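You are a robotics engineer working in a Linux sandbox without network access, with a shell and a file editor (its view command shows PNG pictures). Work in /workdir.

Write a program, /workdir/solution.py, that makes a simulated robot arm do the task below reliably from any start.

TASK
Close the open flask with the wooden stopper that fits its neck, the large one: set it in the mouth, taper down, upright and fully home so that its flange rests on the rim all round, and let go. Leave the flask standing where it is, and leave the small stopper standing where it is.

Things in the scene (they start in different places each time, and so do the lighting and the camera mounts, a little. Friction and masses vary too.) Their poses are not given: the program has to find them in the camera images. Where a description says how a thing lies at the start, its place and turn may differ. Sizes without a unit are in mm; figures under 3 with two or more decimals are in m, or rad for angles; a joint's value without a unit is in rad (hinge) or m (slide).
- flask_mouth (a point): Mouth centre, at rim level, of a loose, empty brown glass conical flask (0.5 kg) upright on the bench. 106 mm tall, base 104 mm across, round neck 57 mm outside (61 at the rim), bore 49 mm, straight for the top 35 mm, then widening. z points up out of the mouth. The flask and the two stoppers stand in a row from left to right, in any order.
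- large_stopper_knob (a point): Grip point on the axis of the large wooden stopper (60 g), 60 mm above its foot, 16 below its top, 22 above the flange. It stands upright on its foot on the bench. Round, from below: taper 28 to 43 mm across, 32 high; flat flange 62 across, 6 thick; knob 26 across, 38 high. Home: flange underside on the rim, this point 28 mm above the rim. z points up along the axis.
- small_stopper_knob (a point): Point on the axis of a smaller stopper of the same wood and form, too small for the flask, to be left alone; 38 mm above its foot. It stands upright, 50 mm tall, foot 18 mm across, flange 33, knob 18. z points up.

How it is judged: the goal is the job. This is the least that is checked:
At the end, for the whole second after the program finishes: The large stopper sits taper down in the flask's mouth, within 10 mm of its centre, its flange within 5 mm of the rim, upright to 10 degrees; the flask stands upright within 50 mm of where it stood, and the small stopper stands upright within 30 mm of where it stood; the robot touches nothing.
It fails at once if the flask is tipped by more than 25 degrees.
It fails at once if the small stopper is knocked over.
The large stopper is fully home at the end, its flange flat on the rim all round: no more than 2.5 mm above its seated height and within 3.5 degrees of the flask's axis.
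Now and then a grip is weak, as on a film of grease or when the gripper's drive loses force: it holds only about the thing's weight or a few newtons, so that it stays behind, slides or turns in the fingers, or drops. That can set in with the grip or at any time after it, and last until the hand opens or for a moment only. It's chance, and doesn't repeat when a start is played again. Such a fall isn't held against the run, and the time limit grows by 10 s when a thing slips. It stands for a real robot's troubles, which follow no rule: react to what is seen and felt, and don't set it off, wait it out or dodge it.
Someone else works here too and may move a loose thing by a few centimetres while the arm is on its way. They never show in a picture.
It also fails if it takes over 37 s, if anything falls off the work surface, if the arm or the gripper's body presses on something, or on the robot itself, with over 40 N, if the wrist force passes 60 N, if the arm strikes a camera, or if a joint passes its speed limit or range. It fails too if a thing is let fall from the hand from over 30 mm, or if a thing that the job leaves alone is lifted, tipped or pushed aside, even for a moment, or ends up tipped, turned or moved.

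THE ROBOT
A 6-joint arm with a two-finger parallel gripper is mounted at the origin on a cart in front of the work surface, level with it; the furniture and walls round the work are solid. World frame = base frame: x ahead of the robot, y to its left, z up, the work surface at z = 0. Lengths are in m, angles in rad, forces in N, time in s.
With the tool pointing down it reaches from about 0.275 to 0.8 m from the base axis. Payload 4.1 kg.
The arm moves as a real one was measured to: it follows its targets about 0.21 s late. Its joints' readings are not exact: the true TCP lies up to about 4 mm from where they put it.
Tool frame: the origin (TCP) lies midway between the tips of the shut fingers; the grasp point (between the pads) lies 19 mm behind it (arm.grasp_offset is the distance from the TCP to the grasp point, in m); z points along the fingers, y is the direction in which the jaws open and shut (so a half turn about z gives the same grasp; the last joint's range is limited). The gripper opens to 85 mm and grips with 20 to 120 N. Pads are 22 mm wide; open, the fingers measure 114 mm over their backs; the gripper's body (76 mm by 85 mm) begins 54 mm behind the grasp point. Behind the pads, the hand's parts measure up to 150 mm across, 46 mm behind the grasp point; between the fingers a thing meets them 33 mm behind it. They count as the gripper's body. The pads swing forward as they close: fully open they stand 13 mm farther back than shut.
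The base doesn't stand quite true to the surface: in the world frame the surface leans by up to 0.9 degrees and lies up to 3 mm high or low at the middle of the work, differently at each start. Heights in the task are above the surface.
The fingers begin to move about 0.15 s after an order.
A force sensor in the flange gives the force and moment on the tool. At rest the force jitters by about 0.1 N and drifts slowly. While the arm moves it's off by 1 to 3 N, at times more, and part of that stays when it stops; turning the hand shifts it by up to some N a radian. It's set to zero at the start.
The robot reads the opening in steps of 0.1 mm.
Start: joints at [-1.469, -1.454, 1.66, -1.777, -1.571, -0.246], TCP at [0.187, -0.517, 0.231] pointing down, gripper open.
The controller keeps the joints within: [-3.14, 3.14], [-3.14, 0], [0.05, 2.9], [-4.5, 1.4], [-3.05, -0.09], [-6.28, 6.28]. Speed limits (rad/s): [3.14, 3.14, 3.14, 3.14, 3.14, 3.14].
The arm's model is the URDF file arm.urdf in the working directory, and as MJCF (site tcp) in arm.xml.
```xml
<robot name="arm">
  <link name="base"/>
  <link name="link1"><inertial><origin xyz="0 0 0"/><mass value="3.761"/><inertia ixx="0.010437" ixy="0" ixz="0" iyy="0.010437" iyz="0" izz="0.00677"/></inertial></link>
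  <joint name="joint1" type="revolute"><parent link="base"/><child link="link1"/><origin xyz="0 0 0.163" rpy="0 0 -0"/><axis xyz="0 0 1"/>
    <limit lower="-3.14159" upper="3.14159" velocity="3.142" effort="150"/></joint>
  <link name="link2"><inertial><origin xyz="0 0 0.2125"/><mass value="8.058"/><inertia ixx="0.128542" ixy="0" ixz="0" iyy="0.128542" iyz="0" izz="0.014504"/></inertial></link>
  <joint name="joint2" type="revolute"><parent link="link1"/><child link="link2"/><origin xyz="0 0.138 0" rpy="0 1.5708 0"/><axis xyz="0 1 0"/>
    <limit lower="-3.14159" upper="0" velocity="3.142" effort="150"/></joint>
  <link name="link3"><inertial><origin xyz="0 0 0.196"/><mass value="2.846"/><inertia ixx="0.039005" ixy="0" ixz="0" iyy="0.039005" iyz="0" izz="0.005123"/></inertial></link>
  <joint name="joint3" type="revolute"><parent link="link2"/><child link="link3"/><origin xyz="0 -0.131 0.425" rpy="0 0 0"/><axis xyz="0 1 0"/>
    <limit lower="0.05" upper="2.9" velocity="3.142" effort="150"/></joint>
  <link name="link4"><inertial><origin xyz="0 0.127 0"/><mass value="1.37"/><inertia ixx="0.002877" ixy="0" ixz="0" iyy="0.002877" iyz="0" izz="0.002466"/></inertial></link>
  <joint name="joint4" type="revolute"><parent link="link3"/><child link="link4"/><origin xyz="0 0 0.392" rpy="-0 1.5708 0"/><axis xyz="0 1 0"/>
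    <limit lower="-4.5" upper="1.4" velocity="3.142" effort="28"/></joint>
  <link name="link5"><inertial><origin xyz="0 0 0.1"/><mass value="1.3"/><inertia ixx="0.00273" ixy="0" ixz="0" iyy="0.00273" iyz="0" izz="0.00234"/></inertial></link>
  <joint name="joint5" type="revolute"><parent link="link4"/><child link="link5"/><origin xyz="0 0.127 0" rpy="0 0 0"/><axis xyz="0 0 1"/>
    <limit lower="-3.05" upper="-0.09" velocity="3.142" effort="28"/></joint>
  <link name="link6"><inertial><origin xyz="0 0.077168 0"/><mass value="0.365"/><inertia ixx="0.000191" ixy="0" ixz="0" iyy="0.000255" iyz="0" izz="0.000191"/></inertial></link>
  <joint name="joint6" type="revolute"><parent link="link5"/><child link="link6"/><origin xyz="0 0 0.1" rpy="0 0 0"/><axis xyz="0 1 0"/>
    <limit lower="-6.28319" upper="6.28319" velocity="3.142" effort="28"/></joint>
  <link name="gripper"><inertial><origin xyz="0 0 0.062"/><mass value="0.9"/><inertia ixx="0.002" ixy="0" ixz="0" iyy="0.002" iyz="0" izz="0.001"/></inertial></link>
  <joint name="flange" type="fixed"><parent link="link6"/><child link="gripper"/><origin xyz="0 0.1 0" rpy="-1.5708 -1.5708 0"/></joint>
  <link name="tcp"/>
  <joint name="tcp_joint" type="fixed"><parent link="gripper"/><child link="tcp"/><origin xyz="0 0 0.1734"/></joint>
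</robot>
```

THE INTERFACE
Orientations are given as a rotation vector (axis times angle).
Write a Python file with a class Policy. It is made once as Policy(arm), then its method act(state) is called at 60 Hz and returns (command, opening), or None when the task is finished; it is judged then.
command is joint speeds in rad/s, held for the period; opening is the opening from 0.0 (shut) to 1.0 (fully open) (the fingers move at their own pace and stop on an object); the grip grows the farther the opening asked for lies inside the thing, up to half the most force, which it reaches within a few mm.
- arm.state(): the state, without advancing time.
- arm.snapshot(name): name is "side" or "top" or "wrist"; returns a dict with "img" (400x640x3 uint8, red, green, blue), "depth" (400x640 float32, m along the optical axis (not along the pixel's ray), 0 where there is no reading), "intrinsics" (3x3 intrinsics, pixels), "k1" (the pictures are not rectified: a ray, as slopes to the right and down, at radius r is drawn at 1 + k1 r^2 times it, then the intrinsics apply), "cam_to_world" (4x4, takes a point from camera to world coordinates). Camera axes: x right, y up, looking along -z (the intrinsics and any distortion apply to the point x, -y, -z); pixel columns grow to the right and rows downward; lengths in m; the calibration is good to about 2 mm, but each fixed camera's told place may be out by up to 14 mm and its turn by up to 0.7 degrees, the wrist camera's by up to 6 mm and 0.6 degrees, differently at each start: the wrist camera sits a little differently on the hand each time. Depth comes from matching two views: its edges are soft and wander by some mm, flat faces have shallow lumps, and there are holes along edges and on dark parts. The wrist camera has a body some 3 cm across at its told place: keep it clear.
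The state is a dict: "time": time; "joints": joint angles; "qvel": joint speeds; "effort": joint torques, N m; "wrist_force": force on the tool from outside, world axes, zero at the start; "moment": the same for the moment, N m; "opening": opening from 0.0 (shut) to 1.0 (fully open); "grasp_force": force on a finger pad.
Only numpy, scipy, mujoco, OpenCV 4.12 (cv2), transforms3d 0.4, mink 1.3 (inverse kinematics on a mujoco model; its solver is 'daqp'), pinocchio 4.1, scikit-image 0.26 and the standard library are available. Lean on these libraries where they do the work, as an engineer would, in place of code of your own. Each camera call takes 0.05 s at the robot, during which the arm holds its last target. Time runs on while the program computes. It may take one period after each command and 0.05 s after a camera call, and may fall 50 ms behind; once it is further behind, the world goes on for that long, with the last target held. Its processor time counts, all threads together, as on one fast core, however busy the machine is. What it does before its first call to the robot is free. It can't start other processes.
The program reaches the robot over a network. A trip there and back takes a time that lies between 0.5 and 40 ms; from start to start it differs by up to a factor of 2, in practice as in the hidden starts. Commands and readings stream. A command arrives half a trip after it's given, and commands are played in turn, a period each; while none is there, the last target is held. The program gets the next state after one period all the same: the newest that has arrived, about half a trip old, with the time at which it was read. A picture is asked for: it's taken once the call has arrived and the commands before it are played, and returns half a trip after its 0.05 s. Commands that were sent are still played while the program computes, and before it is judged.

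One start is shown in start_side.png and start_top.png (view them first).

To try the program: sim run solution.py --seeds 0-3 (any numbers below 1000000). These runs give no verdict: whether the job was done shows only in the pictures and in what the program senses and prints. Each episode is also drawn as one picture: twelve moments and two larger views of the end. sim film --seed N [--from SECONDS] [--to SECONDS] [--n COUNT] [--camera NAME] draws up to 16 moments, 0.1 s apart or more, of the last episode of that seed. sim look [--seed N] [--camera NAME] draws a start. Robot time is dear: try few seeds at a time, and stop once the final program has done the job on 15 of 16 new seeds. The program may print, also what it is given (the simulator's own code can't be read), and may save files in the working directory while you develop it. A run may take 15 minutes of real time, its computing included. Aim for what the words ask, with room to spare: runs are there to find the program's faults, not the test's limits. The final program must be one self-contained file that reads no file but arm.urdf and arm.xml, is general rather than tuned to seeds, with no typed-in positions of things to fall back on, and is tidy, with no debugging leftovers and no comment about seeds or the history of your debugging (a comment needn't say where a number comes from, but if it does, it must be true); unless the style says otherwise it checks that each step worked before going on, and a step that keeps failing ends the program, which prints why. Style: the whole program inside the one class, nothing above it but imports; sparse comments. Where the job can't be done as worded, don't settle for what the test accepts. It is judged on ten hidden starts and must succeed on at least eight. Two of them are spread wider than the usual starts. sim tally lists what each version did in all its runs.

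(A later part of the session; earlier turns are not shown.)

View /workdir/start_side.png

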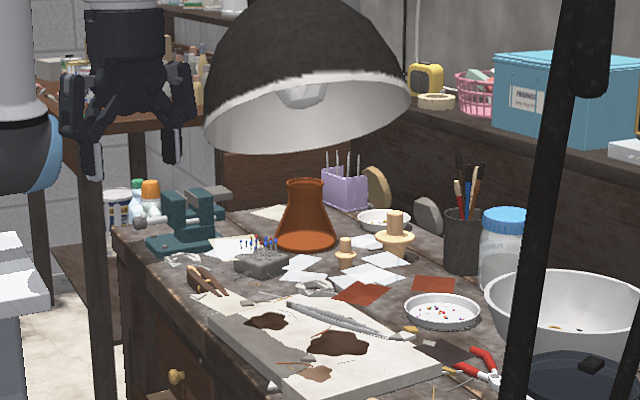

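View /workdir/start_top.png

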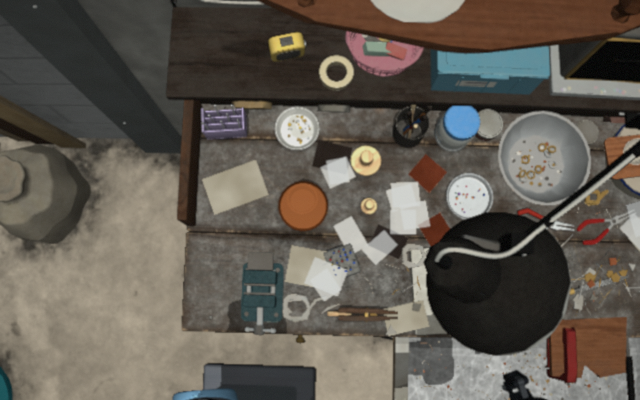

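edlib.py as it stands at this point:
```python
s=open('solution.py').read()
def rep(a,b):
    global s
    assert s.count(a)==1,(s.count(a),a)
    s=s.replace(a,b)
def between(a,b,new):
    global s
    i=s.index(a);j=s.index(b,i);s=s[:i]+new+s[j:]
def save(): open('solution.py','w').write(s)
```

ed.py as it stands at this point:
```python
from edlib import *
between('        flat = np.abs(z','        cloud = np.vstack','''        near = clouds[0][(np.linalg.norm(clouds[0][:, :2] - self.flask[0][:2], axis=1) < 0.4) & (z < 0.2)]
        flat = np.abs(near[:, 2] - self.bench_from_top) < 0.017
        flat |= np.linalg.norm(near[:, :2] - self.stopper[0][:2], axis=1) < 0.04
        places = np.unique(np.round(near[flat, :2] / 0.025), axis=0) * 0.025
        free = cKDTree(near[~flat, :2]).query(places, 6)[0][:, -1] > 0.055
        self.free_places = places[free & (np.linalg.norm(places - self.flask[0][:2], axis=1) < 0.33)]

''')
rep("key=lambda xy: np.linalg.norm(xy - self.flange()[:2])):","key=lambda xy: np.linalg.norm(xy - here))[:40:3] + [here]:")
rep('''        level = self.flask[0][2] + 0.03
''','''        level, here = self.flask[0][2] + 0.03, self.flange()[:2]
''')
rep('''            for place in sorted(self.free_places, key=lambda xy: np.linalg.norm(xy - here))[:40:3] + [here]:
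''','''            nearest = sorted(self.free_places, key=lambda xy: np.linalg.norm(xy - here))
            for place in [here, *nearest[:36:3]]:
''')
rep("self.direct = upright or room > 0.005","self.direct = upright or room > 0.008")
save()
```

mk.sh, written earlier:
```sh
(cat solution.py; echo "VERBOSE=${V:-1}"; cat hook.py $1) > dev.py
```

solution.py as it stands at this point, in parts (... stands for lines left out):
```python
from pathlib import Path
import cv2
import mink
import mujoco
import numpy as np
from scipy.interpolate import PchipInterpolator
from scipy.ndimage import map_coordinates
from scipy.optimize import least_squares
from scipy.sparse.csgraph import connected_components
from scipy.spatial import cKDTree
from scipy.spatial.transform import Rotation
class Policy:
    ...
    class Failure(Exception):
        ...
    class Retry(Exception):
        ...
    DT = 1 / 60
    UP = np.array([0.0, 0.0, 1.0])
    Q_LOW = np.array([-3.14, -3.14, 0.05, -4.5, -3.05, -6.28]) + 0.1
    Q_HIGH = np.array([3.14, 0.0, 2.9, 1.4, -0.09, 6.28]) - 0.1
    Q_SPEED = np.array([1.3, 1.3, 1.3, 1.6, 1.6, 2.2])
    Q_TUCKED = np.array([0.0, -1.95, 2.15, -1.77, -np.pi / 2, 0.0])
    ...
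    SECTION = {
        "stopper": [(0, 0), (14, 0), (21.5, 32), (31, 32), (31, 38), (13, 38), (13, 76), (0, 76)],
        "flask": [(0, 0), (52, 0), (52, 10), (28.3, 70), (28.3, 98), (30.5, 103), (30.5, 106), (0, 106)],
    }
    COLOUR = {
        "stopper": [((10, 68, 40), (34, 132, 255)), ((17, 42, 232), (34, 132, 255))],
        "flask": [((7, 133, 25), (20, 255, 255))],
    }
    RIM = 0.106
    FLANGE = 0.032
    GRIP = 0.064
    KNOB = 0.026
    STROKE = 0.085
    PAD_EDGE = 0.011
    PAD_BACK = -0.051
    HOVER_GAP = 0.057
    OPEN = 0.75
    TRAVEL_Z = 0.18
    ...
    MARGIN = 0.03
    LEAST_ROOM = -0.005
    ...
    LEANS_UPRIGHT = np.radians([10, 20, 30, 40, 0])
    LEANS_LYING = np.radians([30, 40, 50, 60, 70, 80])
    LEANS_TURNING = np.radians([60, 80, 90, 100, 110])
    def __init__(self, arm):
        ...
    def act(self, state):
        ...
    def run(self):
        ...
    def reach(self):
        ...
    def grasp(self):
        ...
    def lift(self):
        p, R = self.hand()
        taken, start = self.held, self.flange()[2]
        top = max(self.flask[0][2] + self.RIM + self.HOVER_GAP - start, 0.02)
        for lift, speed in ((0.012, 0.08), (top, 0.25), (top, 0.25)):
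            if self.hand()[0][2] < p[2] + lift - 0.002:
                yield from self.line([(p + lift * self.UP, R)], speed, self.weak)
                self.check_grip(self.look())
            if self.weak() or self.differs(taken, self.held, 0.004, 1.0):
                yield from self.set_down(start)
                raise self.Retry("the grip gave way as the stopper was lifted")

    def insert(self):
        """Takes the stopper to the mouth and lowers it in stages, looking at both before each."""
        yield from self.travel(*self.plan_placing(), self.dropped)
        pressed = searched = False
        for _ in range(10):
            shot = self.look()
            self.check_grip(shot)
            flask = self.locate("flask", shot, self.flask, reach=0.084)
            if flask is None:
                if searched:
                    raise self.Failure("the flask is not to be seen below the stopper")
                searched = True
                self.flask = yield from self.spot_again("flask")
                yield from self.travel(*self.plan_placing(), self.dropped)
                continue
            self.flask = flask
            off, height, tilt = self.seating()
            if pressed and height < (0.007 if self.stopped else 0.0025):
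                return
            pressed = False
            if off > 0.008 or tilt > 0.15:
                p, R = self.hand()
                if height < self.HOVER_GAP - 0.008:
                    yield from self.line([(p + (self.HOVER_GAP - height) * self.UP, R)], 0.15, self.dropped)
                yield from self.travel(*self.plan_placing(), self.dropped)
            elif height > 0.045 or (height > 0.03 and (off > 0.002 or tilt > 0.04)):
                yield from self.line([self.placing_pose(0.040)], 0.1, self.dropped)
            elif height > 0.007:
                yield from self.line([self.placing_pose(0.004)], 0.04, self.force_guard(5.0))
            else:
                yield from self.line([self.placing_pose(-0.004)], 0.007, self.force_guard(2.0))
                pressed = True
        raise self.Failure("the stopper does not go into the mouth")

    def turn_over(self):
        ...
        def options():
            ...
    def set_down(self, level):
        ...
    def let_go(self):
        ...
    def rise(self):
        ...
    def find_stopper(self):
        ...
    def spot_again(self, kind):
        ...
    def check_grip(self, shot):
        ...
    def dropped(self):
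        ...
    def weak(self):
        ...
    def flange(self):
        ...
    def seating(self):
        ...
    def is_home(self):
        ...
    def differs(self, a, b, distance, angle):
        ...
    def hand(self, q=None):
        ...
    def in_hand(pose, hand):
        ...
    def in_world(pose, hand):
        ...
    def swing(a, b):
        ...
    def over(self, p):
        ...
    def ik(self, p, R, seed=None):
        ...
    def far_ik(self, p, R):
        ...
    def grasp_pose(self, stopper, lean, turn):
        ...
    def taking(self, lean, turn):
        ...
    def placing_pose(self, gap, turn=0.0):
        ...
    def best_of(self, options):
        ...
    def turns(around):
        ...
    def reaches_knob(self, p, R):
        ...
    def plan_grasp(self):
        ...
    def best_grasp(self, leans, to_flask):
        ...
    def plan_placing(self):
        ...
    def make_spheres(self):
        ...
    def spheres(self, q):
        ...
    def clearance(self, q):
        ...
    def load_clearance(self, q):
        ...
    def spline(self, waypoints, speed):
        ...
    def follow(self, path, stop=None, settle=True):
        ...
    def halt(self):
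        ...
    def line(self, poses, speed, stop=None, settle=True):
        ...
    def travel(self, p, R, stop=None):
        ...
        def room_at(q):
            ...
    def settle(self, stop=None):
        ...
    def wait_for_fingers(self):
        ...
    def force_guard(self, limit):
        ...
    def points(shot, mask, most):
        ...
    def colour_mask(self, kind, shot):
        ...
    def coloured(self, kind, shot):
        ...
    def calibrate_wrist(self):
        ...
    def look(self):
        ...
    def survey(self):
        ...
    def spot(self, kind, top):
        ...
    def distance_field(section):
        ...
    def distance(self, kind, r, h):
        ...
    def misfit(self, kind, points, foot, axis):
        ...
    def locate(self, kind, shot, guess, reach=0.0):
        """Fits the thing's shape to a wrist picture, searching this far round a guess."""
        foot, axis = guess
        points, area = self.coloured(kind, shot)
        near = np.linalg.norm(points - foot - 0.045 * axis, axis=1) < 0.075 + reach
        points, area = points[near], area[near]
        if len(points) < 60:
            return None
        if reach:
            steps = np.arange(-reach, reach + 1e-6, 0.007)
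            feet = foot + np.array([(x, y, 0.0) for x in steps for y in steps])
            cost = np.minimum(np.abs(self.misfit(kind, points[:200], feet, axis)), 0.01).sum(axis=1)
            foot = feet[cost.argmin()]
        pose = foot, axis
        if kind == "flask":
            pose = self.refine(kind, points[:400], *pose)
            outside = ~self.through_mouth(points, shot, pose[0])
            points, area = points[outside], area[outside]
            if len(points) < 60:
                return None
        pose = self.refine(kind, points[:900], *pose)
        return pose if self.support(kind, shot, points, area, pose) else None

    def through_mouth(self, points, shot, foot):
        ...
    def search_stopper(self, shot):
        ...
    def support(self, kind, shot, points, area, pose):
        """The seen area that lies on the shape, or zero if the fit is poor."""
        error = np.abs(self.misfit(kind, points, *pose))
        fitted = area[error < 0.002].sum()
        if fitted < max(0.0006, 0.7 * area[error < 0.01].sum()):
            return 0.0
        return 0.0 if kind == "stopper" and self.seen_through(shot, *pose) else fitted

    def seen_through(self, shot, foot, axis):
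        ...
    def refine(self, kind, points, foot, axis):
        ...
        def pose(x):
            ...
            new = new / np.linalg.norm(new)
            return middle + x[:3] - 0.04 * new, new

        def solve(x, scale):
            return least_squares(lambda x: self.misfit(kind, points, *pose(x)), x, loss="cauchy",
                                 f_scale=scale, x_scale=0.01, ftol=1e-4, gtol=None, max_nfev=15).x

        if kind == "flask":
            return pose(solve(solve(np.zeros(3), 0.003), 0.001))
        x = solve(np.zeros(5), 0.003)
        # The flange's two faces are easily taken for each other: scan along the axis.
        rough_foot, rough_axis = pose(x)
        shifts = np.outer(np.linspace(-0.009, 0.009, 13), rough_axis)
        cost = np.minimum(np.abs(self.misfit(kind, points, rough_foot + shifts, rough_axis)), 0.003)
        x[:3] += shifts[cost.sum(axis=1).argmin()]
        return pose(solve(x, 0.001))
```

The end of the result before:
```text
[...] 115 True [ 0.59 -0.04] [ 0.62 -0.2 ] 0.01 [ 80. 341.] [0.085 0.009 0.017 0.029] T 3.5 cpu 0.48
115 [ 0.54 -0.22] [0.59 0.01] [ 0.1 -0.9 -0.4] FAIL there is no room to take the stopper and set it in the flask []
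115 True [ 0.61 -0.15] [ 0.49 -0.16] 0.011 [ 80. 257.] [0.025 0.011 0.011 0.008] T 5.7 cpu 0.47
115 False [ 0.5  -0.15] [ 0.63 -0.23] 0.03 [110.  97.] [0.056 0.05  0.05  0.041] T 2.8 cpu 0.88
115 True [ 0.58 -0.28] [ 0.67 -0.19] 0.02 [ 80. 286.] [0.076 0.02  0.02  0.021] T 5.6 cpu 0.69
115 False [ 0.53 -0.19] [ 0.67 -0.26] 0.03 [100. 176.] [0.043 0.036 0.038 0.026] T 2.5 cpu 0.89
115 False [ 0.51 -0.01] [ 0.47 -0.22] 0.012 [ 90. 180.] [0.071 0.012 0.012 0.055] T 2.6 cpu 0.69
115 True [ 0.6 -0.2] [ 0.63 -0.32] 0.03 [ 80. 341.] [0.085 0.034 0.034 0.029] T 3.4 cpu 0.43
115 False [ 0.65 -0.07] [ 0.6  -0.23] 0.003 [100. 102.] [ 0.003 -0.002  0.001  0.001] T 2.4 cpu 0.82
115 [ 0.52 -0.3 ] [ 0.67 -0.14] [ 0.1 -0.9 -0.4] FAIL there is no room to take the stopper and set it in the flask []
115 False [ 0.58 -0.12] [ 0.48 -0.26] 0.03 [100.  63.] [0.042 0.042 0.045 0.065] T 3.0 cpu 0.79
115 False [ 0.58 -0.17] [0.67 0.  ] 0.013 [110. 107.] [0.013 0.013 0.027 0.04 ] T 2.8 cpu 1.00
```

```bash
cd /workdir; V=0 sh mk.sh drop.py; sim run dev.py --seeds 5,10,12,15
```

```text
seed 5: ran (13.47 s, 0.37 s of it while the program computed)
  peaks (forces smoothed over 0.04 s; joint_speed as a share of its limit): {'wrist_N': 3.15, 'joint_speed': 0.75}
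  printed:
    0.0 plan 0.03 [ 10. 120.] cpu 0.02 stopper [ 0.52  -0.261  0.   ] [0. 0. 1.] flask [ 0.586 -0.124  0.   ]
    9.9 s: the stopper fell from the fingers
    11.8 #10 stopper None [0 0 0]  F [ 1.6 -5.6  0.4]
    search (array([ 0.51243657, -0.2893261 ,  0.04019182]), array([-0.38477579, -0.81510818, -0.4330661 ])) cpu 1.1878393689999998
    11.8 seating off 219.0 h -77.4 tilt 115.7
    Giving up: there is no room to take the stopper and set it in the flask
    dump 18142988 mount [4.8 1.8 2.6]
seed 10: ran (28.99 s, 0.38 s of it while the program computed)
  peaks (forces smoothed over 0.04 s; joint_speed as a share of its limit): {'wrist_N': 5.05, 'joint_speed': 0.69}
  printed:
    0.0 plan 0.03 [ 20. 120.] cpu 0.23 stopper [ 0.521 -0.213  0.   ] [0. 0. 1.] flask [ 0.632 -0.229  0.   ]
    9.7 s: the stopper fell from the fingers
    11.5 #10 stopper None [0 0 0]  F [ 5.1 -0.6  0.6]
    search (array([ 0.58451789, -0.23251987,  0.04354308]), array([-0.91004203, -0.00253933, -0.41450822])) cpu 0.99182842
    11.5 seating off 89.6 h -75.1 tilt 114.5
    11.5 plan 0.011 [70.  0.] cpu 0.31 stopper [ 0.585 -0.233  0.044] [-0.91 -0.   -0.41] flask [ 0.645 -0.236 -0.001]
    27.6 seating off 0.2 h -1.0 tilt 0.8
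    The stopper is home.
    dump 18141167 mount [-2.6 -3.3  2.6]
seed 12: ran (13.76 s, 0.45 s of it while the program computed)
  peaks (forces smoothed over 0.04 s; joint_speed as a share of its limit): {'wrist_N': 2.93, 'joint_speed': 0.64}
  printed:
    0.0 plan 0.03 [ 20. 140.] cpu 0.24 stopper [ 0.648 -0.256  0.   ] [0. 0. 1.] flask [ 0.534 -0.254  0.   ]
    10.2 s: the stopper fell from the fingers
    12.1 #10 stopper None [0 0 0]  F [3.2 1.5 0. ]
    search (array([ 0.70156598, -0.27211615,  0.04427968]), array([ 0.65358289, -0.63597929, -0.41031664])) cpu 1.2772237629999994
    12.1 seating off 191.3 h -74.0 tilt 114.2
    Giving up: there is no room to take the stopper and set it in the flask
    dump 18140887 mount [ 2.7  0.2 -3.8]
seed 15: stopped at 37.00 s: out of time (37.0 s, 0.75 s of it while the program computed)
  peaks (forces smoothed over 0.04 s; joint_speed as a share of its limit): {'wrist_N': 15.84, 'joint_speed': 0.69}
  printed:
    0.0 plan 0.03 [ 30. 260.] cpu 0.39 stopper [0.529 0.024 0.   ] [0. 0. 1.] flask [ 0.553 -0.334  0.   ]
    2.9 #3 stopper None [7.17 0.27]  F [ 0.6 -1.1  1.3]
    search (array([ 0.5298495 ,  0.02222887, -0.00115527]), array([ 0.00440253, -0.02478962,  0.999683  ])) cpu 0.6143089389999998
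    10.1 s: the stopper fell from the fingers
    11.9 #10 stopper None [0 0 0]  F [ 1.2 -4.4  0.1]
    search None cpu 0.9398223540000004
    13.4 plan 0.03 [ 40. -20.] cpu 0.63 stopper [ 0.488 -0.106  0.   ] [0. 0. 1.] flask [ 0.563 -0.35  -0.004]
    15.8 #12 stopper None [10.88  0.54]  F [-2.  -0.3  1.5]
    search (array([ 0.49325898, -0.08098876,  0.04266139]), array([-0.28770769, -0.85246301, -0.43649868])) cpu 0.6618315199999998
    15.8 seating off 254.6 h -72.8 tilt 115.9
    15.8 plan 0.024 [90. 71.] cpu 0.19 stopper [ 0.493 -0.081  0.043] [-0.29 -0.85 -0.44] flask [ 0.563 -0.35  -0.004]
    29.7 seating off 266.8 h -58.3 tilt 60.5
    29.7 plan 0.03 [ 40. 224.] cpu 0.08 stopper [ 0.529 -0.096  0.008] [0.63 0.6  0.49] flask [ 0.558 -0.343 -0.024]
seed 5 drawn, picture: /workdir/pics/film_28_5.png
seed 10 drawn, picture: /workdir/pics/film_28_10.png
seed 12 drawn, picture: /workdir/pics/film_28_12.png
seed 15 drawn, picture: /workdir/pics/film_28_15.png
4 run
```

```bash
cd /workdir; cat > ed.py <<'E'
from edlib import *
rep('''        if fitted < max(0.0006, 0.7 * area[error < 0.01].sum()):
            return 0.0
        return 0.0 if kind == "stopper" and self.seen_through(shot, *pose) else fitted
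''','''        if kind == "flask":
            plausible = fitted > 0.002 and abs(pose[0][2]) < 0.013
        else:
            plausible = fitted > 0.0006 and not self.seen_through(shot, *pose)
        return fitted if plausible and fitted > 0.7 * area[error < 0.01].sum() else 0.0
''')
rep('''        p, R = self.hand()
        yield from self.line([(p - 0.045 * R[:, 2], R)], 0.15)
''','''        p, R = self.hand()
        yield from self.line([(p - 0.045 * R[:, 2], R)], 0.2)
''')
save()
E
python3 ed.py
cat > loose.py <<'E'
_H=Policy
class Policy(_H):
    n=0;done=False
    def weak(s): return super().weak() if s.done else s.dropped()
    def let_go(s):
        s.done=True
        return super().let_go()
    def act(s,st):
        r=super().act(st)
        if r is not None and s.held is not None and not s.done:
            s.n+=1
            if s.n>START: return r[0],LOOSE
        return r
E
V=0 sh mk.sh loose.py; echo "START=0;LOOSE=0.32" >> dev.py; sim run dev.py --seeds 16; V=1 sh mk.sh loose.py; echo "START=50;LOOSE=0.3035" >> dev.py; sim run dev.py --seeds 17 | cut -c1-170
```

```text
seed 16: ran (25.46 s, 0.18 s of it while the program computed)
  peaks (forces smoothed over 0.04 s; joint_speed as a share of its limit): {'wrist_N': 6.31, 'joint_speed': 0.64}; upsets: ['large_stopper was moved 20 mm at 2.4 s']
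  printed:
    0.0 plan 0.03 [ 40. 100.] cpu 0.30 stopper [ 0.59  -0.367  0.   ] [0. 0. 1.] flask [ 0.473 -0.19   0.   ]
    7.6 s: the grip gave way as the stopper was lifted
    9.0 seating off 222.2 h -72.2 tilt 0.3
    9.0 plan 0.03 [ 40. 120.] cpu 0.24 stopper [ 0.617 -0.36   0.002] [0. 0. 1.] flask [ 0.473 -0.19   0.   ]
    24.1 seating off 0.1 h 0.4 tilt 0.2
    The stopper is home.
    dump 18419385 mount [-2.7 -0.8 -2.9]
seed 16 drawn, picture: /workdir/pics/film_29_16.png
1 run
seed 17: ran (16.77 s, 0.15 s of it while the program computed)
  peaks (forces smoothed over 0.04 s; joint_speed as a share of its limit): {'wrist_N': 3.02, 'joint_speed': 0.58}
  printed:
    0.0 plan 0.03 [ 20. 120.] cpu 0.13 stopper [ 0.607 -0.088  0.   ] [0. 0. 1.] flask [ 0.537 -0.262  0.   ]
    3.1 #3 flask ([560.7, -273.0, -1.1], [0.0, 0.0, 1000.0]) [47.59  0.98]  F [ 1.4 -4.7  0.8]
    3.1 #3 stopper ([620.8, -94.1, 0.2], [3.0, -16.0, 1000.0]) [20.49  1.  ] hand [ 18.2   8.5 116.7] [-356.    -5.6 -934.5] F [ 1.4 -4.7  0.8]
    4.3 #4 flask None [18.81  0.98]  F [ 1.7 -5.3  1.1]
    4.3 #4 stopper ([620.7, -94.6, 0.6], [-4.0, -14.0, 1000.0]) [20.09  1.  ] hand [-0.1 -0.5 26.2] [-336.5   -5.  -941.7] F [ 1.7 -5.3  1.1]
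    5.7 #5 stopper ([620.4, -94.1, 0.7], [-3.0, -19.0, 1000.0]) [20.75  1.  ] hand [  0.1  -0.1 -18.6] [-346.8   -1.2 -937.9] F [ 1.4 -5.   1.4]
    6.3 #6 stopper ([621.0, -94.1, 0.8], [-10.0, -21.0, 1000.0]) [18.82  1.  ] hand [  0.1  -0.1 -18.6] [-345.7   -7.7 -938.3] F [ 1.1 -5.1  3.4]
    7.1 #7 stopper ([620.6, -94.2, 12.2], [-4.0, -18.0, 1000.0]) [18.43  1.  ] hand [  0.1  -0.1 -18.6] [-345.8   -2.4 -938.3] F [ 1.5 -5.4 -0.1]
    8.4 #8 stopper ([621.0, -94.1, 129.6], [-12.0, -19.0, 1000.0]) [18.17  1.  ] hand [  0.1  -0.1 -18.9] [-343.    -9.  -939.3] F [ 1.6 -5.6 -0. ]
    9.9 #9 stopper ([560.5, -272.7, 129.8], [6.0, 3.0, 1000.0]) [18.33  1.  ] hand [  0.1  -0.  -18.9] [-343.3   -2.1 -939.2] F [ 2.  -5.1  0.7]
    9.9 #9 flask ([561.3, -272.1, -1.2], [0.0, 0.0, 1000.0]) [38.95  0.99]  F [ 2.  -5.1  0.7]
    10.8 #10 stopper ([561.4, -271.6, 112.9], [-3.0, -7.0, 1000.0]) [18.24  1.  ] hand [  0.2  -0.1 -18.9] [-347.3   -7.8 -937.7] F [ 1.6 -5.1  0.7]
    10.8 #10 flask ([561.1, -272.0, -1.6], [0.0, 0.0, 1000.0]) [40.62  1.  ]  F [ 1.6 -5.1  0.7]
    12.4 #11 stopper ([561.1, -272.3, 76.7], [2.0, 6.0, 1000.0]) [17.96  1.  ] hand [  0.1   0.  -18.9] [-343.2   -3.5 -939.2] F [ 1.8 -4.8  0.6]
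    12.4 #11 flask ([561.2, -272.3, -0.3], [0.0, 0.0, 1000.0]) [40.25  1.  ]  F [ 1.8 -4.8  0.6]
    13.8 #12 stopper ([561.2, -271.1, 72.4], [-0.0, -18.0, 1000.0]) [18.05  1.  ] hand [ -0.   -0.1 -18.9] [-359.4  -14.3 -933.1] F [ 1.4 -5.3  1.6]
    13.8 #12 flask ([561.2, -272.2, -0.4], [0.0, 0.0, 1000.0]) [40.03  1.  ]  F [ 1.4 -5.3  1.6]
    15.4 #13 flask ([561.3, -272.4, -0.3], [0.0, 0.0, 1000.0]) [40.52  1.  ]  F [ 1.8 -5.2  0.9]
    15.4 #13 stopper ([561.2, -271.4, 72.0], [-1.0, -16.0, 1000.0]) [19.92  1.  ] hand [ 0.2 -0.2 26.4] [-357.2  -13.9 -933.9] F [ 1.8 -5.2  0.9]
    15.4 seating off 0.5 h -1.7 tilt 0.9
    The stopper is home.
    dump 18572147 mount [ 4.2 -0.8 -3.5]
seed 17 drawn, picture: /workdir/pics/film_30_17.png
1 run
```

```bash
cd /workdir; sed -i 's/fitted > 0.002 and/fitted > 0.0015 and/' solution.py; cat solution.py; awk 'length>120' solution.py
```

```text
from pathlib import Path

import cv2
import mink
import mujoco
import numpy as np
from scipy.interpolate import PchipInterpolator
from scipy.ndimage import map_coordinates
from scipy.optimize import least_squares
from scipy.sparse.csgraph import connected_components
from scipy.spatial import cKDTree
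from scipy.spatial.transform import Rotation


class Policy:
    """Finds the large stopper and the flask, and seats the one in the other.

    A thing's pose is (foot, axis); the hand's is (TCP position, rotation matrix).
    """

    class Failure(Exception):
        """A step cannot be done: the program ends."""

    class Retry(Exception):
        """A step went wrong: let go, look again and start over."""

    DT = 1 / 60
    UP = np.array([0.0, 0.0, 1.0])
    Q_LOW = np.array([-3.14, -3.14, 0.05, -4.5, -3.05, -6.28]) + 0.1
    Q_HIGH = np.array([3.14, 0.0, 2.9, 1.4, -0.09, 6.28]) - 0.1
    Q_SPEED = np.array([1.3, 1.3, 1.3, 1.6, 1.6, 2.2])
    Q_TUCKED = np.array([0.0, -1.95, 2.15, -1.77, -np.pi / 2, 0.0])

    # Outlines (radius, height) in mm, and colours as HSV bounds.
    SECTION = {
        "stopper": [(0, 0), (14, 0), (21.5, 32), (31, 32), (31, 38), (13, 38), (13, 76), (0, 76)],
        "flask": [(0, 0), (52, 0), (52, 10), (28.3, 70), (28.3, 98), (30.5, 103), (30.5, 106), (0, 106)],
    }
    COLOUR = {
        "stopper": [((10, 68, 40), (34, 132, 255)), ((17, 42, 232), (34, 132, 255))],
        "flask": [((7, 133, 25), (20, 255, 255))],
    }
    RIM = 0.106
    FLANGE = 0.032
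    GRIP = 0.064
    KNOB = 0.026
    STROKE = 0.085
    PAD_EDGE = 0.011
    PAD_BACK = -0.051
    HOVER_GAP = 0.057
    OPEN = 0.75
    TRAVEL_Z = 0.18
    # Room wanted round the robot's spheres, and the least accepted (they stand proud of the robot).
    MARGIN = 0.03
    LEAST_ROOM = -0.005
    # The hand leans towards its camera, which then sees past the stopper to the flask.
    LEANS_UPRIGHT = np.radians([10, 20, 30, 40, 0])
    LEANS_LYING = np.radians([30, 40, 50, 60, 70, 80])
    LEANS_TURNING = np.radians([60, 80, 90, 100, 110])

    def __init__(self, arm):
        self.arm = arm
        beside = Path(globals().get("__file__", ".")).with_name("arm.xml")
        self.model = mujoco.MjModel.from_xml_path(str(beside if beside.exists() else "arm.xml"))
        self.config = mink.Configuration(self.model)
        self.task = mink.FrameTask("tcp", "site", 1.0, 0.3, lm_damping=0.01)
        self.fields = {kind: self.distance_field(s) for kind, s in self.SECTION.items()}
        self.make_spheres()
        self.opening = 1.0
        self.held = None
        self.program = self.run()

    def act(self, state):
        self.state = state
        try:
            speed = next(self.program)
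        except StopIteration:
            return None
        except self.Failure as why:
            print(f"Giving up: {why}")
            return None
        self.q = self.q + speed * self.DT
        return speed, self.opening

    # ---- The job

    def run(self):
        self.q = np.array(self.state["joints"])
        self.calibrate_wrist()
        self.survey()
        self.opening = self.OPEN
        for _ in range(5):
            try:
                yield from self.reach()
                yield from self.grasp()
                yield from self.lift()
                yield from self.insert() if self.direct else self.turn_over()
            except self.Retry as why:
                print(f"{self.state['time']:.1f} s: {why}")
            yield from self.let_go()
            yield from self.find_stopper()
            if self.is_home():
                print("The stopper is home.")
                return
        raise self.Failure("the stopper is still not home after five tries")

    def reach(self):
        """Brings the open hand to just short of the knob, following the stopper if it has moved."""
        plan = None
        for _ in range(8):
            aimed = self.stopper
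            if plan is None or aimed[1] @ axis < 0.98 or self.best_of([(0, self.taking(*plan))])[0] < room - 0.015:
                room, plan = self.plan_grasp()
                axis = aimed[1]
            p, R = self.taking(*plan)[1]
            here, facing = self.hand()
            close = np.linalg.norm((p - here)[:2]) < 0.06 and Rotation.from_matrix(R @ facing.T).magnitude() < 0.3
            if close:
                level = np.r_[p[:2], max(p[2], min(here[2], p[2] + 0.03))]
                yield from self.line([(level, R), (p, R)], 0.25)
            else:
                yield from self.rise()
                yield from self.travel(self.over(p), R)
            yield from self.find_stopper()
            if close and not self.differs(aimed, self.stopper, 0.006, 0.1):
                self.plan = plan
                return
        raise self.Failure("the stopper does not keep still")

    def grasp(self):
        p, R = self.grasp_pose(self.stopper, *self.plan)
        yield from self.line([(p - 0.035 * R[:, 2], R), (p, R)], 0.08, self.force_guard(8.0))
        if self.stopped:
            raise self.Retry("the hand met something on its way to the knob")
        seen = self.locate("stopper", self.look(), self.stopper)
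        if seen is None or self.differs(seen, self.stopper, 0.005, 0.15):
            raise self.Retry("the knob is not between the pads")
        self.opening = 0.0
        yield from self.wait_for_fingers()
        if abs(self.state["opening"] * self.STROKE - self.KNOB) > 0.005:
            raise self.Retry("the fingers did not shut on the knob")
        if self.weak():
            raise self.Retry("the grip is weak")
        self.held = self.in_hand(seen, self.hand())
        self.check_grip(self.look())

    def lift(self):
        p, R = self.hand()
        taken, start = self.held, self.flange()[2]
        top = max(self.flask[0][2] + self.RIM + self.HOVER_GAP - start, 0.02)
        for lift, speed in ((0.012, 0.08), (top, 0.25), (top, 0.25)):
            if self.hand()[0][2] < p[2] + lift - 0.002:
                yield from self.line([(p + lift * self.UP, R)], speed, self.weak)
                self.check_grip(self.look())
            if self.weak() or self.differs(taken, self.held, 0.004, 1.0):
                yield from self.set_down(start)
                raise self.Retry("the grip gave way as the stopper was lifted")

    def insert(self):
        """Takes the stopper to the mouth and lowers it in stages, looking at both before each."""
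        yield from self.travel(*self.plan_placing(), self.dropped)
        pressed = searched = False
        for _ in range(10):
            shot = self.look()
            self.check_grip(shot)
            flask = self.locate("flask", shot, self.flask, reach=0.084)
            if flask is None:
                if searched:
                    raise self.Failure("the flask is not to be seen below the stopper")
                searched = True
                self.flask = yield from self.spot_again("flask")
                yield from self.travel(*self.plan_placing(), self.dropped)
                continue
            self.flask = flask
            off, height, tilt = self.seating()
            if pressed and height < (0.007 if self.stopped else 0.0025):
                return
            pressed = False
            if off > 0.008 or tilt > 0.15:
                p, R = self.hand()
                if height < self.HOVER_GAP - 0.008:
                    yield from self.line([(p + (self.HOVER_GAP - height) * self.UP, R)], 0.15, self.dropped)
                yield from self.travel(*self.plan_placing(), self.dropped)
            elif height > 0.045 or (height > 0.03 and (off > 0.002 or tilt > 0.04)):
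                yield from self.line([self.placing_pose(0.040)], 0.1, self.dropped)
            elif height > 0.007:
                yield from self.line([self.placing_pose(0.004)], 0.04, self.force_guard(5.0))
            else:
                yield from self.line([self.placing_pose(-0.004)], 0.007, self.force_guard(2.0))
                pressed = True
        raise self.Failure("the stopper does not go into the mouth")

    def turn_over(self):
        """Lays a fallen stopper down, knob up, where it can be taken straight to the flask."""
        lean = np.arctan2(-self.held[1][0], -self.held[1][2])
        level, here = self.flask[0][2] + 0.03, self.flange()[:2]

        def options():
            nearest = sorted(self.free_places, key=lambda xy: np.linalg.norm(xy - here))
            for place in [here, *nearest[:36:3]]:
                for turn in np.radians(range(0, 360, 45)):
                    axis = Rotation.from_euler("yz", [np.radians(62), turn]).apply(self.UP)
                    lying = (np.r_[place, level] - self.FLANGE * axis, axis)
                    R = self.grasp_pose(lying, lean, turn + np.pi)[1]
                    p = lying[0] - R @ self.held[0]
                    yield (self.over(p), R), [(p, R), (self.over(p), R), self.grasp_pose(lying, 0.6, turn + np.pi)]

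        room, pose = self.best_of(options())
        if room < self.LEAST_ROOM:
            raise self.Failure("there is no free place to turn the stopper over")
        yield from self.travel(*pose, self.dropped)
        self.check_grip(self.look())
        yield from self.set_down(level - 0.006)

    def set_down(self, level):
        """Lowers the flange to this height, the last part by feel."""
        p, R = self.hand()
        height = self.flange()[2] - level
        if height > 0.04:
            yield from self.line([(p - (height - 0.025) * self.UP, R)], 0.25, self.dropped)
            self.check_grip(self.look())
            p, height = self.hand()[0], self.flange()[2] - level
        yield from self.line([(p - max(height, 0.0) * self.UP, R)], 0.025, self.force_guard(3.0))
        self.stopper = self.in_world(self.held, self.hand())

    def let_go(self):
        self.held = None
        if self.opening < self.OPEN:
            self.opening = self.OPEN
            yield from self.wait_for_fingers()
        p, R = self.hand()
        yield from self.line([(p - 0.045 * R[:, 2], R)], 0.2)

    def rise(self):
        p, R = self.hand()
        if p[2] < self.TRAVEL_Z - 0.01:
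            yield from self.line([(self.over(p), R)], 0.25, settle=False)

    def find_stopper(self):
        """Looks where the stopper was, then all round, then with the top camera."""
        for _ in range(3):
            shot = self.look()
            self.flask = self.locate("flask", shot, self.flask, reach=0.07) or self.flask
            found = self.locate("stopper", shot, self.stopper, reach=0.056) or self.search_stopper(shot)
            if found:
                self.stopper = found
                return
            self.stopper = yield from self.spot_again("stopper")
            yield from self.travel(*self.taking(*self.plan_grasp()[1])[2])
        raise self.Failure("the large stopper is not to be seen")

    def spot_again(self, kind):
        yield from self.rise()
        yield from self.travel(*self.hand(self.Q_TUCKED + [self.q[0], 0, 0, 0, 0, self.q[5]]))
        found = self.spot(kind, self.arm.snapshot("top"))
        if found is None:
            raise self.Failure(f"the {kind} is not to be seen from above")
        return found

    def check_grip(self, shot):
        expected = self.in_world(self.held, shot["hand"])
        if self.dropped():
            self.stopper = expected
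            raise self.Retry("the stopper fell from the fingers")
        self.stopper = self.locate("stopper", shot, expected) or expected
        self.held = self.in_hand(self.stopper, shot["hand"])

    def dropped(self):
        return self.state["opening"] * self.STROKE < self.KNOB - 0.008

    def weak(self):
        return self.state["grasp_force"] < 15.0

    def flange(self):
        return self.stopper[0] + self.FLANGE * self.stopper[1]

    def seating(self):
        """The flange's offset from the mouth, its height over the rim, and its tilt."""
        d = self.flange() - self.flask[0] - self.RIM * self.UP
        return np.hypot(d[0], d[1]), d[2], np.arccos(min(self.stopper[1][2], 1.0))

    def is_home(self):
        off, height, tilt = self.seating()
        return off < 0.006 and -0.006 < height < 0.0025 and tilt < np.radians(3.5)

    def differs(self, a, b, distance, angle):
        shift = a[0] - b[0] + self.GRIP * (a[1] - b[1])
        return np.linalg.norm(shift) > distance or a[1] @ b[1] < np.cos(angle)

    # ---- Poses and planning

    def hand(self, q=None):
        self.config.update(self.q if q is None else q)
        site = self.config.data.site("tcp")
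        return site.xpos.copy(), site.xmat.reshape(3, 3).copy()

    @staticmethod
    def in_hand(pose, hand):
        return (pose[0] - hand[0]) @ hand[1], pose[1] @ hand[1]

    @staticmethod
    def in_world(pose, hand):
        return hand[0] + hand[1] @ pose[0], hand[1] @ pose[1]

    @staticmethod
    def swing(a, b):
        return Rotation.align_vectors([b], [a])[0].as_matrix()

    def over(self, p):
        return np.array([p[0], p[1], max(p[2], self.TRAVEL_Z)])

    def ik(self, p, R, seed=None):
        self.config.update(self.q if seed is None else seed)
        self.task.set_target(mink.SE3.from_rotation_and_translation(mink.SO3.from_matrix(R), p))
        for _ in range(25):
            step = mink.solve_ik(self.config, [self.task], 1.0, "daqp", damping=1e-6, limits=[])
            size = np.abs(step).max()
            q = self.config.q + step / max(1.0, size / 0.5)
            self.config.update(np.clip(q, self.Q_LOW, self.Q_HIGH))
            if size < 1e-3:
                reached = np.abs(self.task.compute_error(self.config)).max() < 1e-4
                return self.config.q.copy() if reached else None
        return None

    def far_ik(self, p, R):
        """IK from an elbow-up posture that faces the goal, with the last joint turned least."""
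        seed = np.array([np.arctan2(p[1], p[0]) - 0.2, -1.3, 1.6, -1.87, -np.pi / 2, 0.0])
        relative = self.hand(seed)[1].T @ R
        seed[5] = np.arctan2(relative[1, 0] - relative[0, 1], relative[0, 0] + relative[1, 1])
        q = self.ik(p, R, seed)
        if q is not None:
            nearest = q[5] + 2 * np.pi * np.round((self.q[5] - q[5]) / (2 * np.pi))
            q[5] = nearest if abs(nearest) < 5.5 else q[5]
        return q

    def grasp_pose(self, stopper, lean, turn):
        """The hand on the knob, turned about the stopper's axis and leaning about the jaws' axis."""
        foot, axis = stopper
        R = self.swing(self.UP, axis) @ Rotation.from_euler("ZYX", [turn, lean, np.pi]).as_matrix()
        knob = foot + self.GRIP * axis
        depth = self.arm.grasp_offset
        if axis[2] < 0.7 and R[2, 2] < -0.3:
            bench = knob[2] + (self.FLANGE + 0.003 - self.GRIP) * axis[2] - 0.031 * np.hypot(*axis[:2])
            room = knob[2] - bench - 0.005 - self.PAD_EDGE * abs(R[2, 0]) - 0.04 * abs(R[2, 1])
            depth = min(depth, room / -R[2, 2])
        return knob + depth * R[:, 2], R

    def taking(self, lean, turn):
< truncated lines 349-499 >
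...in poses:
            turn = Rotation.from_matrix(R @ R0.T).as_rotvec()
            count = int(max(np.linalg.norm(p - p0) / 0.025, np.linalg.norm(turn) / 0.2)) + 1
            for s in np.arange(1, count + 1) / count:
                qs.append(self.ik(p0 + s * (p - p0), Rotation.from_rotvec(s * turn).as_matrix() @ R0, qs[-1]))
                if qs[-1] is None:
                    raise self.Failure("a pose on the way is out of reach")
            p0, R0 = p, R
        yield from self.follow(self.spline(qs[1:], speed), stop, settle)

    def travel(self, p, R, stop=None):
        """Moves to a far pose by the shortest route that is clear."""
        goal = self.far_ik(p, R)
        if goal is None:
            raise self.Failure("the goal is out of reach")
        routes = [[]]
        middle = (self.q + goal) / 2
        p_mid, R_mid = self.hand(middle)
        for shift in ((0, 0, 0.04), (0, 0.06, 0.02), (-0.06, 0.06, 0.04), (0, 0.12, 0.06)):
            via = self.ik(p_mid + shift, R_mid, middle)
            if via is not None:
                routes.append([via])
        for past in (0.0, 0.25):
            routes.append([self.Q_TUCKED + [self.q[0], 0, 0, 0, 0, 0.8 * self.q[5] + 0.2 * goal[5]],
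                           self.Q_TUCKED + [goal[0] + past, 0, 0, 0, 0, 0.2 * self.q[5] + 0.8 * goal[5]]])

        def room_at(q):
            return min(self.clearance(q), self.load_clearance(q))

        wanted = min(self.MARGIN, room_at(self.q), room_at(goal)) - 0.005
        best = (-np.inf, None)
        for route in routes:
            path = self.spline([*route, goal], 0.6 if self.held is None else 0.3)
            room = min(room_at(q) for q in path(np.linspace(0, path.x[-1], 30)))
            if room > best[0]:
                best = (room, path)
            if room >= wanted:
                break
        if best[0] < min(wanted, self.LEAST_ROOM):
            raise self.Failure("there is no clear route")
        yield from self.follow(best[1], stop)

    def settle(self, stop=None):
        for tick in range(45):
            if stop is not None and stop():
                self.stopped, stop = True, None
                yield from self.halt()
            elif tick >= 12 and np.abs(self.state["qvel"]).max() < 0.01:
                return
            yield np.zeros(6)

    def wait_for_fingers(self):
        history = []
        while len(history) < 24 or (len(history) < 90 and abs(history[-1] - history[-6]) > 0.003):
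            history.append(self.state["opening"])
            yield np.zeros(6)

    def force_guard(self, limit):
        """A stop condition: the wrist force changes by this much, or the grip gives way."""
        rest, firm = np.array(self.state["wrist_force"]), not self.weak()
        return lambda: np.linalg.norm(self.state["wrist_force"] - rest) > limit or (firm and self.weak())

    # ---- Seeing

    @staticmethod
    def points(shot, mask, most):
        """World points of at most so many masked pixels, and the area in m^2 each stands for."""
        v, u = np.nonzero(mask & (shot["depth"] > 0))
        if len(u) == 0:
            return np.zeros((0, 3)), np.zeros(0)
        share = max(1.0, len(u) / most)
        pick = np.random.default_rng(0).permutation(len(u))[:most]
        u, v = u[pick], v[pick]
        K, T = shot["intrinsics"], shot["cam_to_world"]
        rays = cv2.undistortPoints(np.c_[u, v][:, None].astype(float), K, np.array([shot["k1"], 0, 0, 0]))[:, 0]
        depth = shot["depth"][v, u]
        local = np.c_[rays[:, 0], -rays[:, 1], -np.ones(len(u))] * depth[:, None]
        return local @ T[:3, :3].T + T[:3, 3], share * (depth / K[0, 0]) ** 2

    def colour_mask(self, kind, shot):
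        hsv = cv2.cvtColor(shot["img"], cv2.COLOR_RGB2HSV)
        mask = np.max([cv2.inRange(hsv, *bounds) for bounds in self.COLOUR[kind]], axis=0)
        return cv2.morphologyEx(mask, cv2.MORPH_CLOSE, np.ones((3, 3), np.uint8))

    def coloured(self, kind, shot):
        """Points of the thing's colour in a wrist picture, off the bench and away from edges."""
        inner = cv2.erode(self.colour_mask(kind, shot), np.ones((5, 5), np.uint8)) > 0
        step = cv2.morphologyEx(shot["depth"], cv2.MORPH_GRADIENT, np.ones((3, 3), np.uint8))
        points, area = self.points(shot, inner & (step < 0.04 * shot["depth"]), 10000)
        raised = (points[:, 2] > 0.014) & (points[:, 2] < 0.3)
        return points[raised], area[raised]

    def calibrate_wrist(self):
        """Corrects the wrist camera's told place by the open pads' faces, edges and back ends."""
        shot = self.arm.snapshot("wrist")
        p, R = self.hand()
        hand = np.block([[R, p[:, None]], [np.zeros(3), 1.0]])
        self.camera_to_hand = np.linalg.inv(hand) @ shot["cam_to_world"]
        x, y, z = ((self.points(shot, shot["depth"] < 0.2, 60000)[0] - p) @ R).T
        pads = (z > -0.042) & (z < -0.026) & (np.abs(y) < 0.06) & (np.abs(x) < 0.025)
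        if min((pads & (y > 0)).sum(), (pads & (y < 0)).sum()) < 50:
            raise self.Failure("the wrist camera does not see the pads")
        front = np.percentile(x[pads], 92)
        faces = pads & (x < front - 0.003) & (x > front - 0.012)
        middle = (np.percentile(y[faces & (y > 0)], 25) + np.percentile(y[faces & (y < 0)], 75)) / 2
        ends = ((np.abs(np.abs(y - middle) - 0.0455) < 0.002) & (np.abs(x - front + 0.005) < 0.003)
                & (np.abs(z - self.PAD_BACK) < 0.009))
        back = np.median(z[ends]) if ends.sum() > 10 else self.PAD_BACK
        self.mount_error = np.array([front - self.PAD_EDGE, middle, back - self.PAD_BACK])

    def look(self):
        shot = dict(self.arm.snapshot("wrist"))
        T = np.array(shot["cam_to_world"])
        hand = T @ np.linalg.inv(self.camera_to_hand)
        T[:3, 3] -= hand[:3, :3] @ self.mount_error
        shot.update(cam_to_world=T, hand=(hand[:3, 3], hand[:3, :3]))
        return shot

    def survey(self):
        """Finds the two things roughly from above, and maps what the arm must keep clear of."""
        top, side = self.arm.snapshot("top"), self.arm.snapshot("side")
        clouds = [self.points(shot, shot["depth"] < 2.2, 60000)[0] for shot in (top, side)]
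        z = clouds[0][:, 2]
        self.bench_from_top = np.percentile(z[np.abs(z) < 0.03], 35)
        self.flask, self.stopper = self.spot("flask", top), self.spot("stopper", top)
        if self.flask is None or self.stopper is None:
            raise self.Failure("the flask and the large stopper are not both to be seen from above")

        near = clouds[0][(np.linalg.norm(clouds[0][:, :2] - self.flask[0][:2], axis=1) < 0.4) & (z < 0.2)]
        flat = np.abs(near[:, 2] - self.bench_from_top) < 0.017
        flat |= np.linalg.norm(near[:, :2] - self.stopper[0][:2], axis=1) < 0.04
        places = np.unique(np.round(near[flat, :2] / 0.025), axis=0) * 0.025
        free = cKDTree(near[~flat, :2]).query(places, 6)[0][:, -1] > 0.055
        self.free_places = places[free & (np.linalg.norm(places - self.flask[0][:2], axis=1) < 0.33)]

        cloud = np.vstack(clouds)
        radius = np.hypot(cloud[:, 0], cloud[:, 1])
        cloud = cloud[(cloud[:, 2] > 0.045) & (radius > 0.25) & (radius < 1.0)]
        cloud = 0.01 * np.unique(np.round(cloud / 0.01).astype(int), axis=0)
        tree = cKDTree(cloud)
        keep = tree.query(cloud, 10, distance_upper_bound=0.021)[0][:, -1] < np.inf
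        for centre, r in zip(self.spheres(self.q), self.radii):
            keep[tree.query_ball_point(centre, r + 0.04)] = False
        for foot, _ in (self.flask, self.stopper):
            keep &= (np.linalg.norm(cloud[:, :2] - foot[:2], axis=1) > 0.065) | (cloud[:, 2] > 0.14)
        self.obstacles = cKDTree(cloud[keep])

    def spot(self, kind, top):
        """The place where the top view shows a raised disc of the thing's colour and size."""
        radius, low, high = {"stopper": (0.031, 0.015, 0.09), "flask": (0.05, 0.02, 0.135)}[kind]
        points, area = self.points(top, self.colour_mask(kind, top) > 0, 20000)
        z = points[:, 2] - self.bench_from_top
        keep = (z > low) & (z < high) & (np.hypot(points[:, 0], points[:, 1]) < 0.82)
        xy, area = points[keep, :2], area[keep]
        if len(xy) < 20:
            return None
        centres = xy[:500]
        for _ in range(4):
            distance = np.linalg.norm(centres[:, None] - xy, axis=2)
            inside = (distance < radius + 0.004) * area
            score = inside.sum(axis=1) - 2 * ((distance > radius + 0.008) & (distance < radius + 0.025)) @ area
            best = np.argsort(-score)[:40]
            centres = inside[best] @ xy / inside[best].sum(axis=1, keepdims=True)
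        if score.max() < 0.001:
            return None
        return np.r_[centres[0], 0.0], self.UP

    @staticmethod
    def distance_field(section):
        """Signed distance in m to a solid of revolution, on a 1 mm grid of radius and height."""
        outline = np.float32(section + [(-r, h) for r, h in section[-2:0:-1]])
        return np.array([[-1e-3 * cv2.pointPolygonTest(outline, (float(r), float(h)), True)
                          for h in range(-100, 250)] for r in range(200)])

    def distance(self, kind, r, h):
        return map_coordinates(self.fields[kind], [1e3 * r, 1e3 * h + 100], order=1, mode="nearest")

    def misfit(self, kind, points, foot, axis):
        d = points - foot[..., None, :]
        h = d @ axis
        return self.distance(kind, np.sqrt(np.maximum((d * d).sum(axis=-1) - h * h, 0.0)), h)

    def locate(self, kind, shot, guess, reach=0.0):
        """Fits the thing's shape to a wrist picture, searching this far round a guess."""
        foot, axis = guess
        points, area = self.coloured(kind, shot)
        near = np.linalg.norm(points - foot - 0.045 * axis, axis=1) < 0.075 + reach
        points, area = points[near], area[near]
        if len(points) < 60:
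            return None
        if reach:
            steps = np.arange(-reach, reach + 1e-6, 0.007)
            feet = foot + np.array([(x, y, 0.0) for x in steps for y in steps])
            cost = np.minimum(np.abs(self.misfit(kind, points[:200], feet, axis)), 0.01).sum(axis=1)
            foot = feet[cost.argmin()]
        pose = foot, axis
        if kind == "flask":
            pose = self.refine(kind, points[:400], *pose)
            outside = ~self.through_mouth(points, shot, pose[0])
            points, area = points[outside], area[outside]
            if len(points) < 60:
                return None
        pose = self.refine(kind, points[:900], *pose)
        return pose if self.support(kind, shot, points, area, pose) else None

    def through_mouth(self, points, shot, foot):
        """Which points lie inside the flask, seen through its mouth."""
        eye, mouth = shot["cam_to_world"][:3, 3], foot + self.RIM * self.UP
        crossing = eye + (points - eye) * ((mouth[2] - eye[2]) / (points[:, 2:] - eye[2]))
        return np.linalg.norm(crossing - mouth, axis=1) < 0.026

    def search_stopper(self, shot):
        """Fits the stopper, in every way it can rest, to each wood-coloured lump of its size."""
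        points, area = self.coloured("stopper", shot)
        near = (np.linalg.norm((points - self.stopper[0])[:, :2], axis=1) < 0.35) & (points[:, 2] < 0.17)
        points, area = points[near], area[near]
        if len(points) < 60:
            return None
        tree = cKDTree(points)
        count, labels = connected_components(tree.sparse_distance_matrix(tree, 0.007, output_type="coo_matrix"))
        axes = [self.UP, -self.UP] + [Rotation.from_euler("yz", [tilt, turn], degrees=True).apply(self.UP)
                                      for tilt in (30, 62, 115) for turn in range(0, 360, 30)]
        shifts = 0.008 * (np.indices((5, 5, 4)).reshape(3, -1).T - [2, 2, 3])
        best = (0.0, None)
        for label in np.flatnonzero(np.abs(np.bincount(labels, area, count) - 0.003) < 0.0023):
            lump = points[labels == label]
            guesses = []
            for axis in axes:
                feet = lump.mean(axis=0) + shifts - 0.035 * axis
                cost = np.minimum(np.abs(self.misfit("stopper", lump[:80], feet, axis)), 0.008).mean(axis=1)
                guesses.append((cost.min(), feet[cost.argmin()], axis))
            for _, foot, axis in sorted(guesses, key=lambda guess: guess[0])[:4]:
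                pose = self.refine("stopper", lump[:400], foot, axis)
                support = self.support("stopper", shot, points, area, pose)
                best = max(best, (support, pose), key=lambda fit: fit[0])
        return best[1]

    def support(self, kind, shot, points, area, pose):
        """The seen area that lies on the shape, or zero if the fit is poor."""
        error = np.abs(self.misfit(kind, points, *pose))
        fitted = area[error < 0.002].sum()
        if kind == "flask":
            plausible = fitted > 0.0015 and abs(pose[0][2]) < 0.013
        else:
            plausible = fitted > 0.0006 and not self.seen_through(shot, *pose)
        return fitted if plausible and fitted > 0.7 * area[error < 0.01].sum() else 0.0

    def seen_through(self, shot, foot, axis):
        """Whether the depth picture shows empty space where the stopper's wood would be."""
        angles = np.linspace(0, 2 * np.pi, 8, endpoint=False)
        ring = np.c_[np.cos(angles), np.sin(angles)] @ self.swing(self.UP, axis)[:, :2].T
        inner = np.vstack([foot + h * axis + r * ring for r, h in ((0.009, 0.01), (0.025, 0.035), (0.007, 0.068))])
        K, T = shot["intrinsics"], shot["cam_to_world"]
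        local = (inner - T[:3, 3]) @ T[:3, :3] * [1, -1, -1]
        pixels = cv2.projectPoints(local, np.zeros(3), np.zeros(3), K, np.array([shot["k1"], 0, 0, 0]))[0][:, 0]
        depth = map_coordinates(shot["depth"], pixels.T[::-1], order=0)
        return (depth > local[:, 2] + 0.006).sum() > 4

    def refine(self, kind, points, foot, axis):
        across = self.swing(self.UP, axis)[:, :2]
        middle = foot + 0.04 * axis

        def pose(x):
            new = axis + across @ x[3:] / 0.03 if len(x) > 3 else axis
            new = new / np.linalg.norm(new)
            return middle + x[:3] - 0.04 * new, new

        def solve(x, scale):
            return least_squares(lambda x: self.misfit(kind, points, *pose(x)), x, loss="cauchy",
                                 f_scale=scale, x_scale=0.01, ftol=1e-4, gtol=None, max_nfev=15).x

        if kind == "flask":
            return pose(solve(solve(np.zeros(3), 0.003), 0.001))
        x = solve(np.zeros(5), 0.003)
        # The flange's two faces are easily taken for each other: scan along the axis.
        rough_foot, rough_axis = pose(x)
        shifts = np.outer(np.linspace(-0.009, 0.009, 13), rough_axis)
        cost = np.minimum(np.abs(self.misfit(kind, points, rough_foot + shifts, rough_axis)), 0.003)
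        x[:3] += shifts[cost.sum(axis=1).argmin()]
        return pose(solve(x, 0.001))
```

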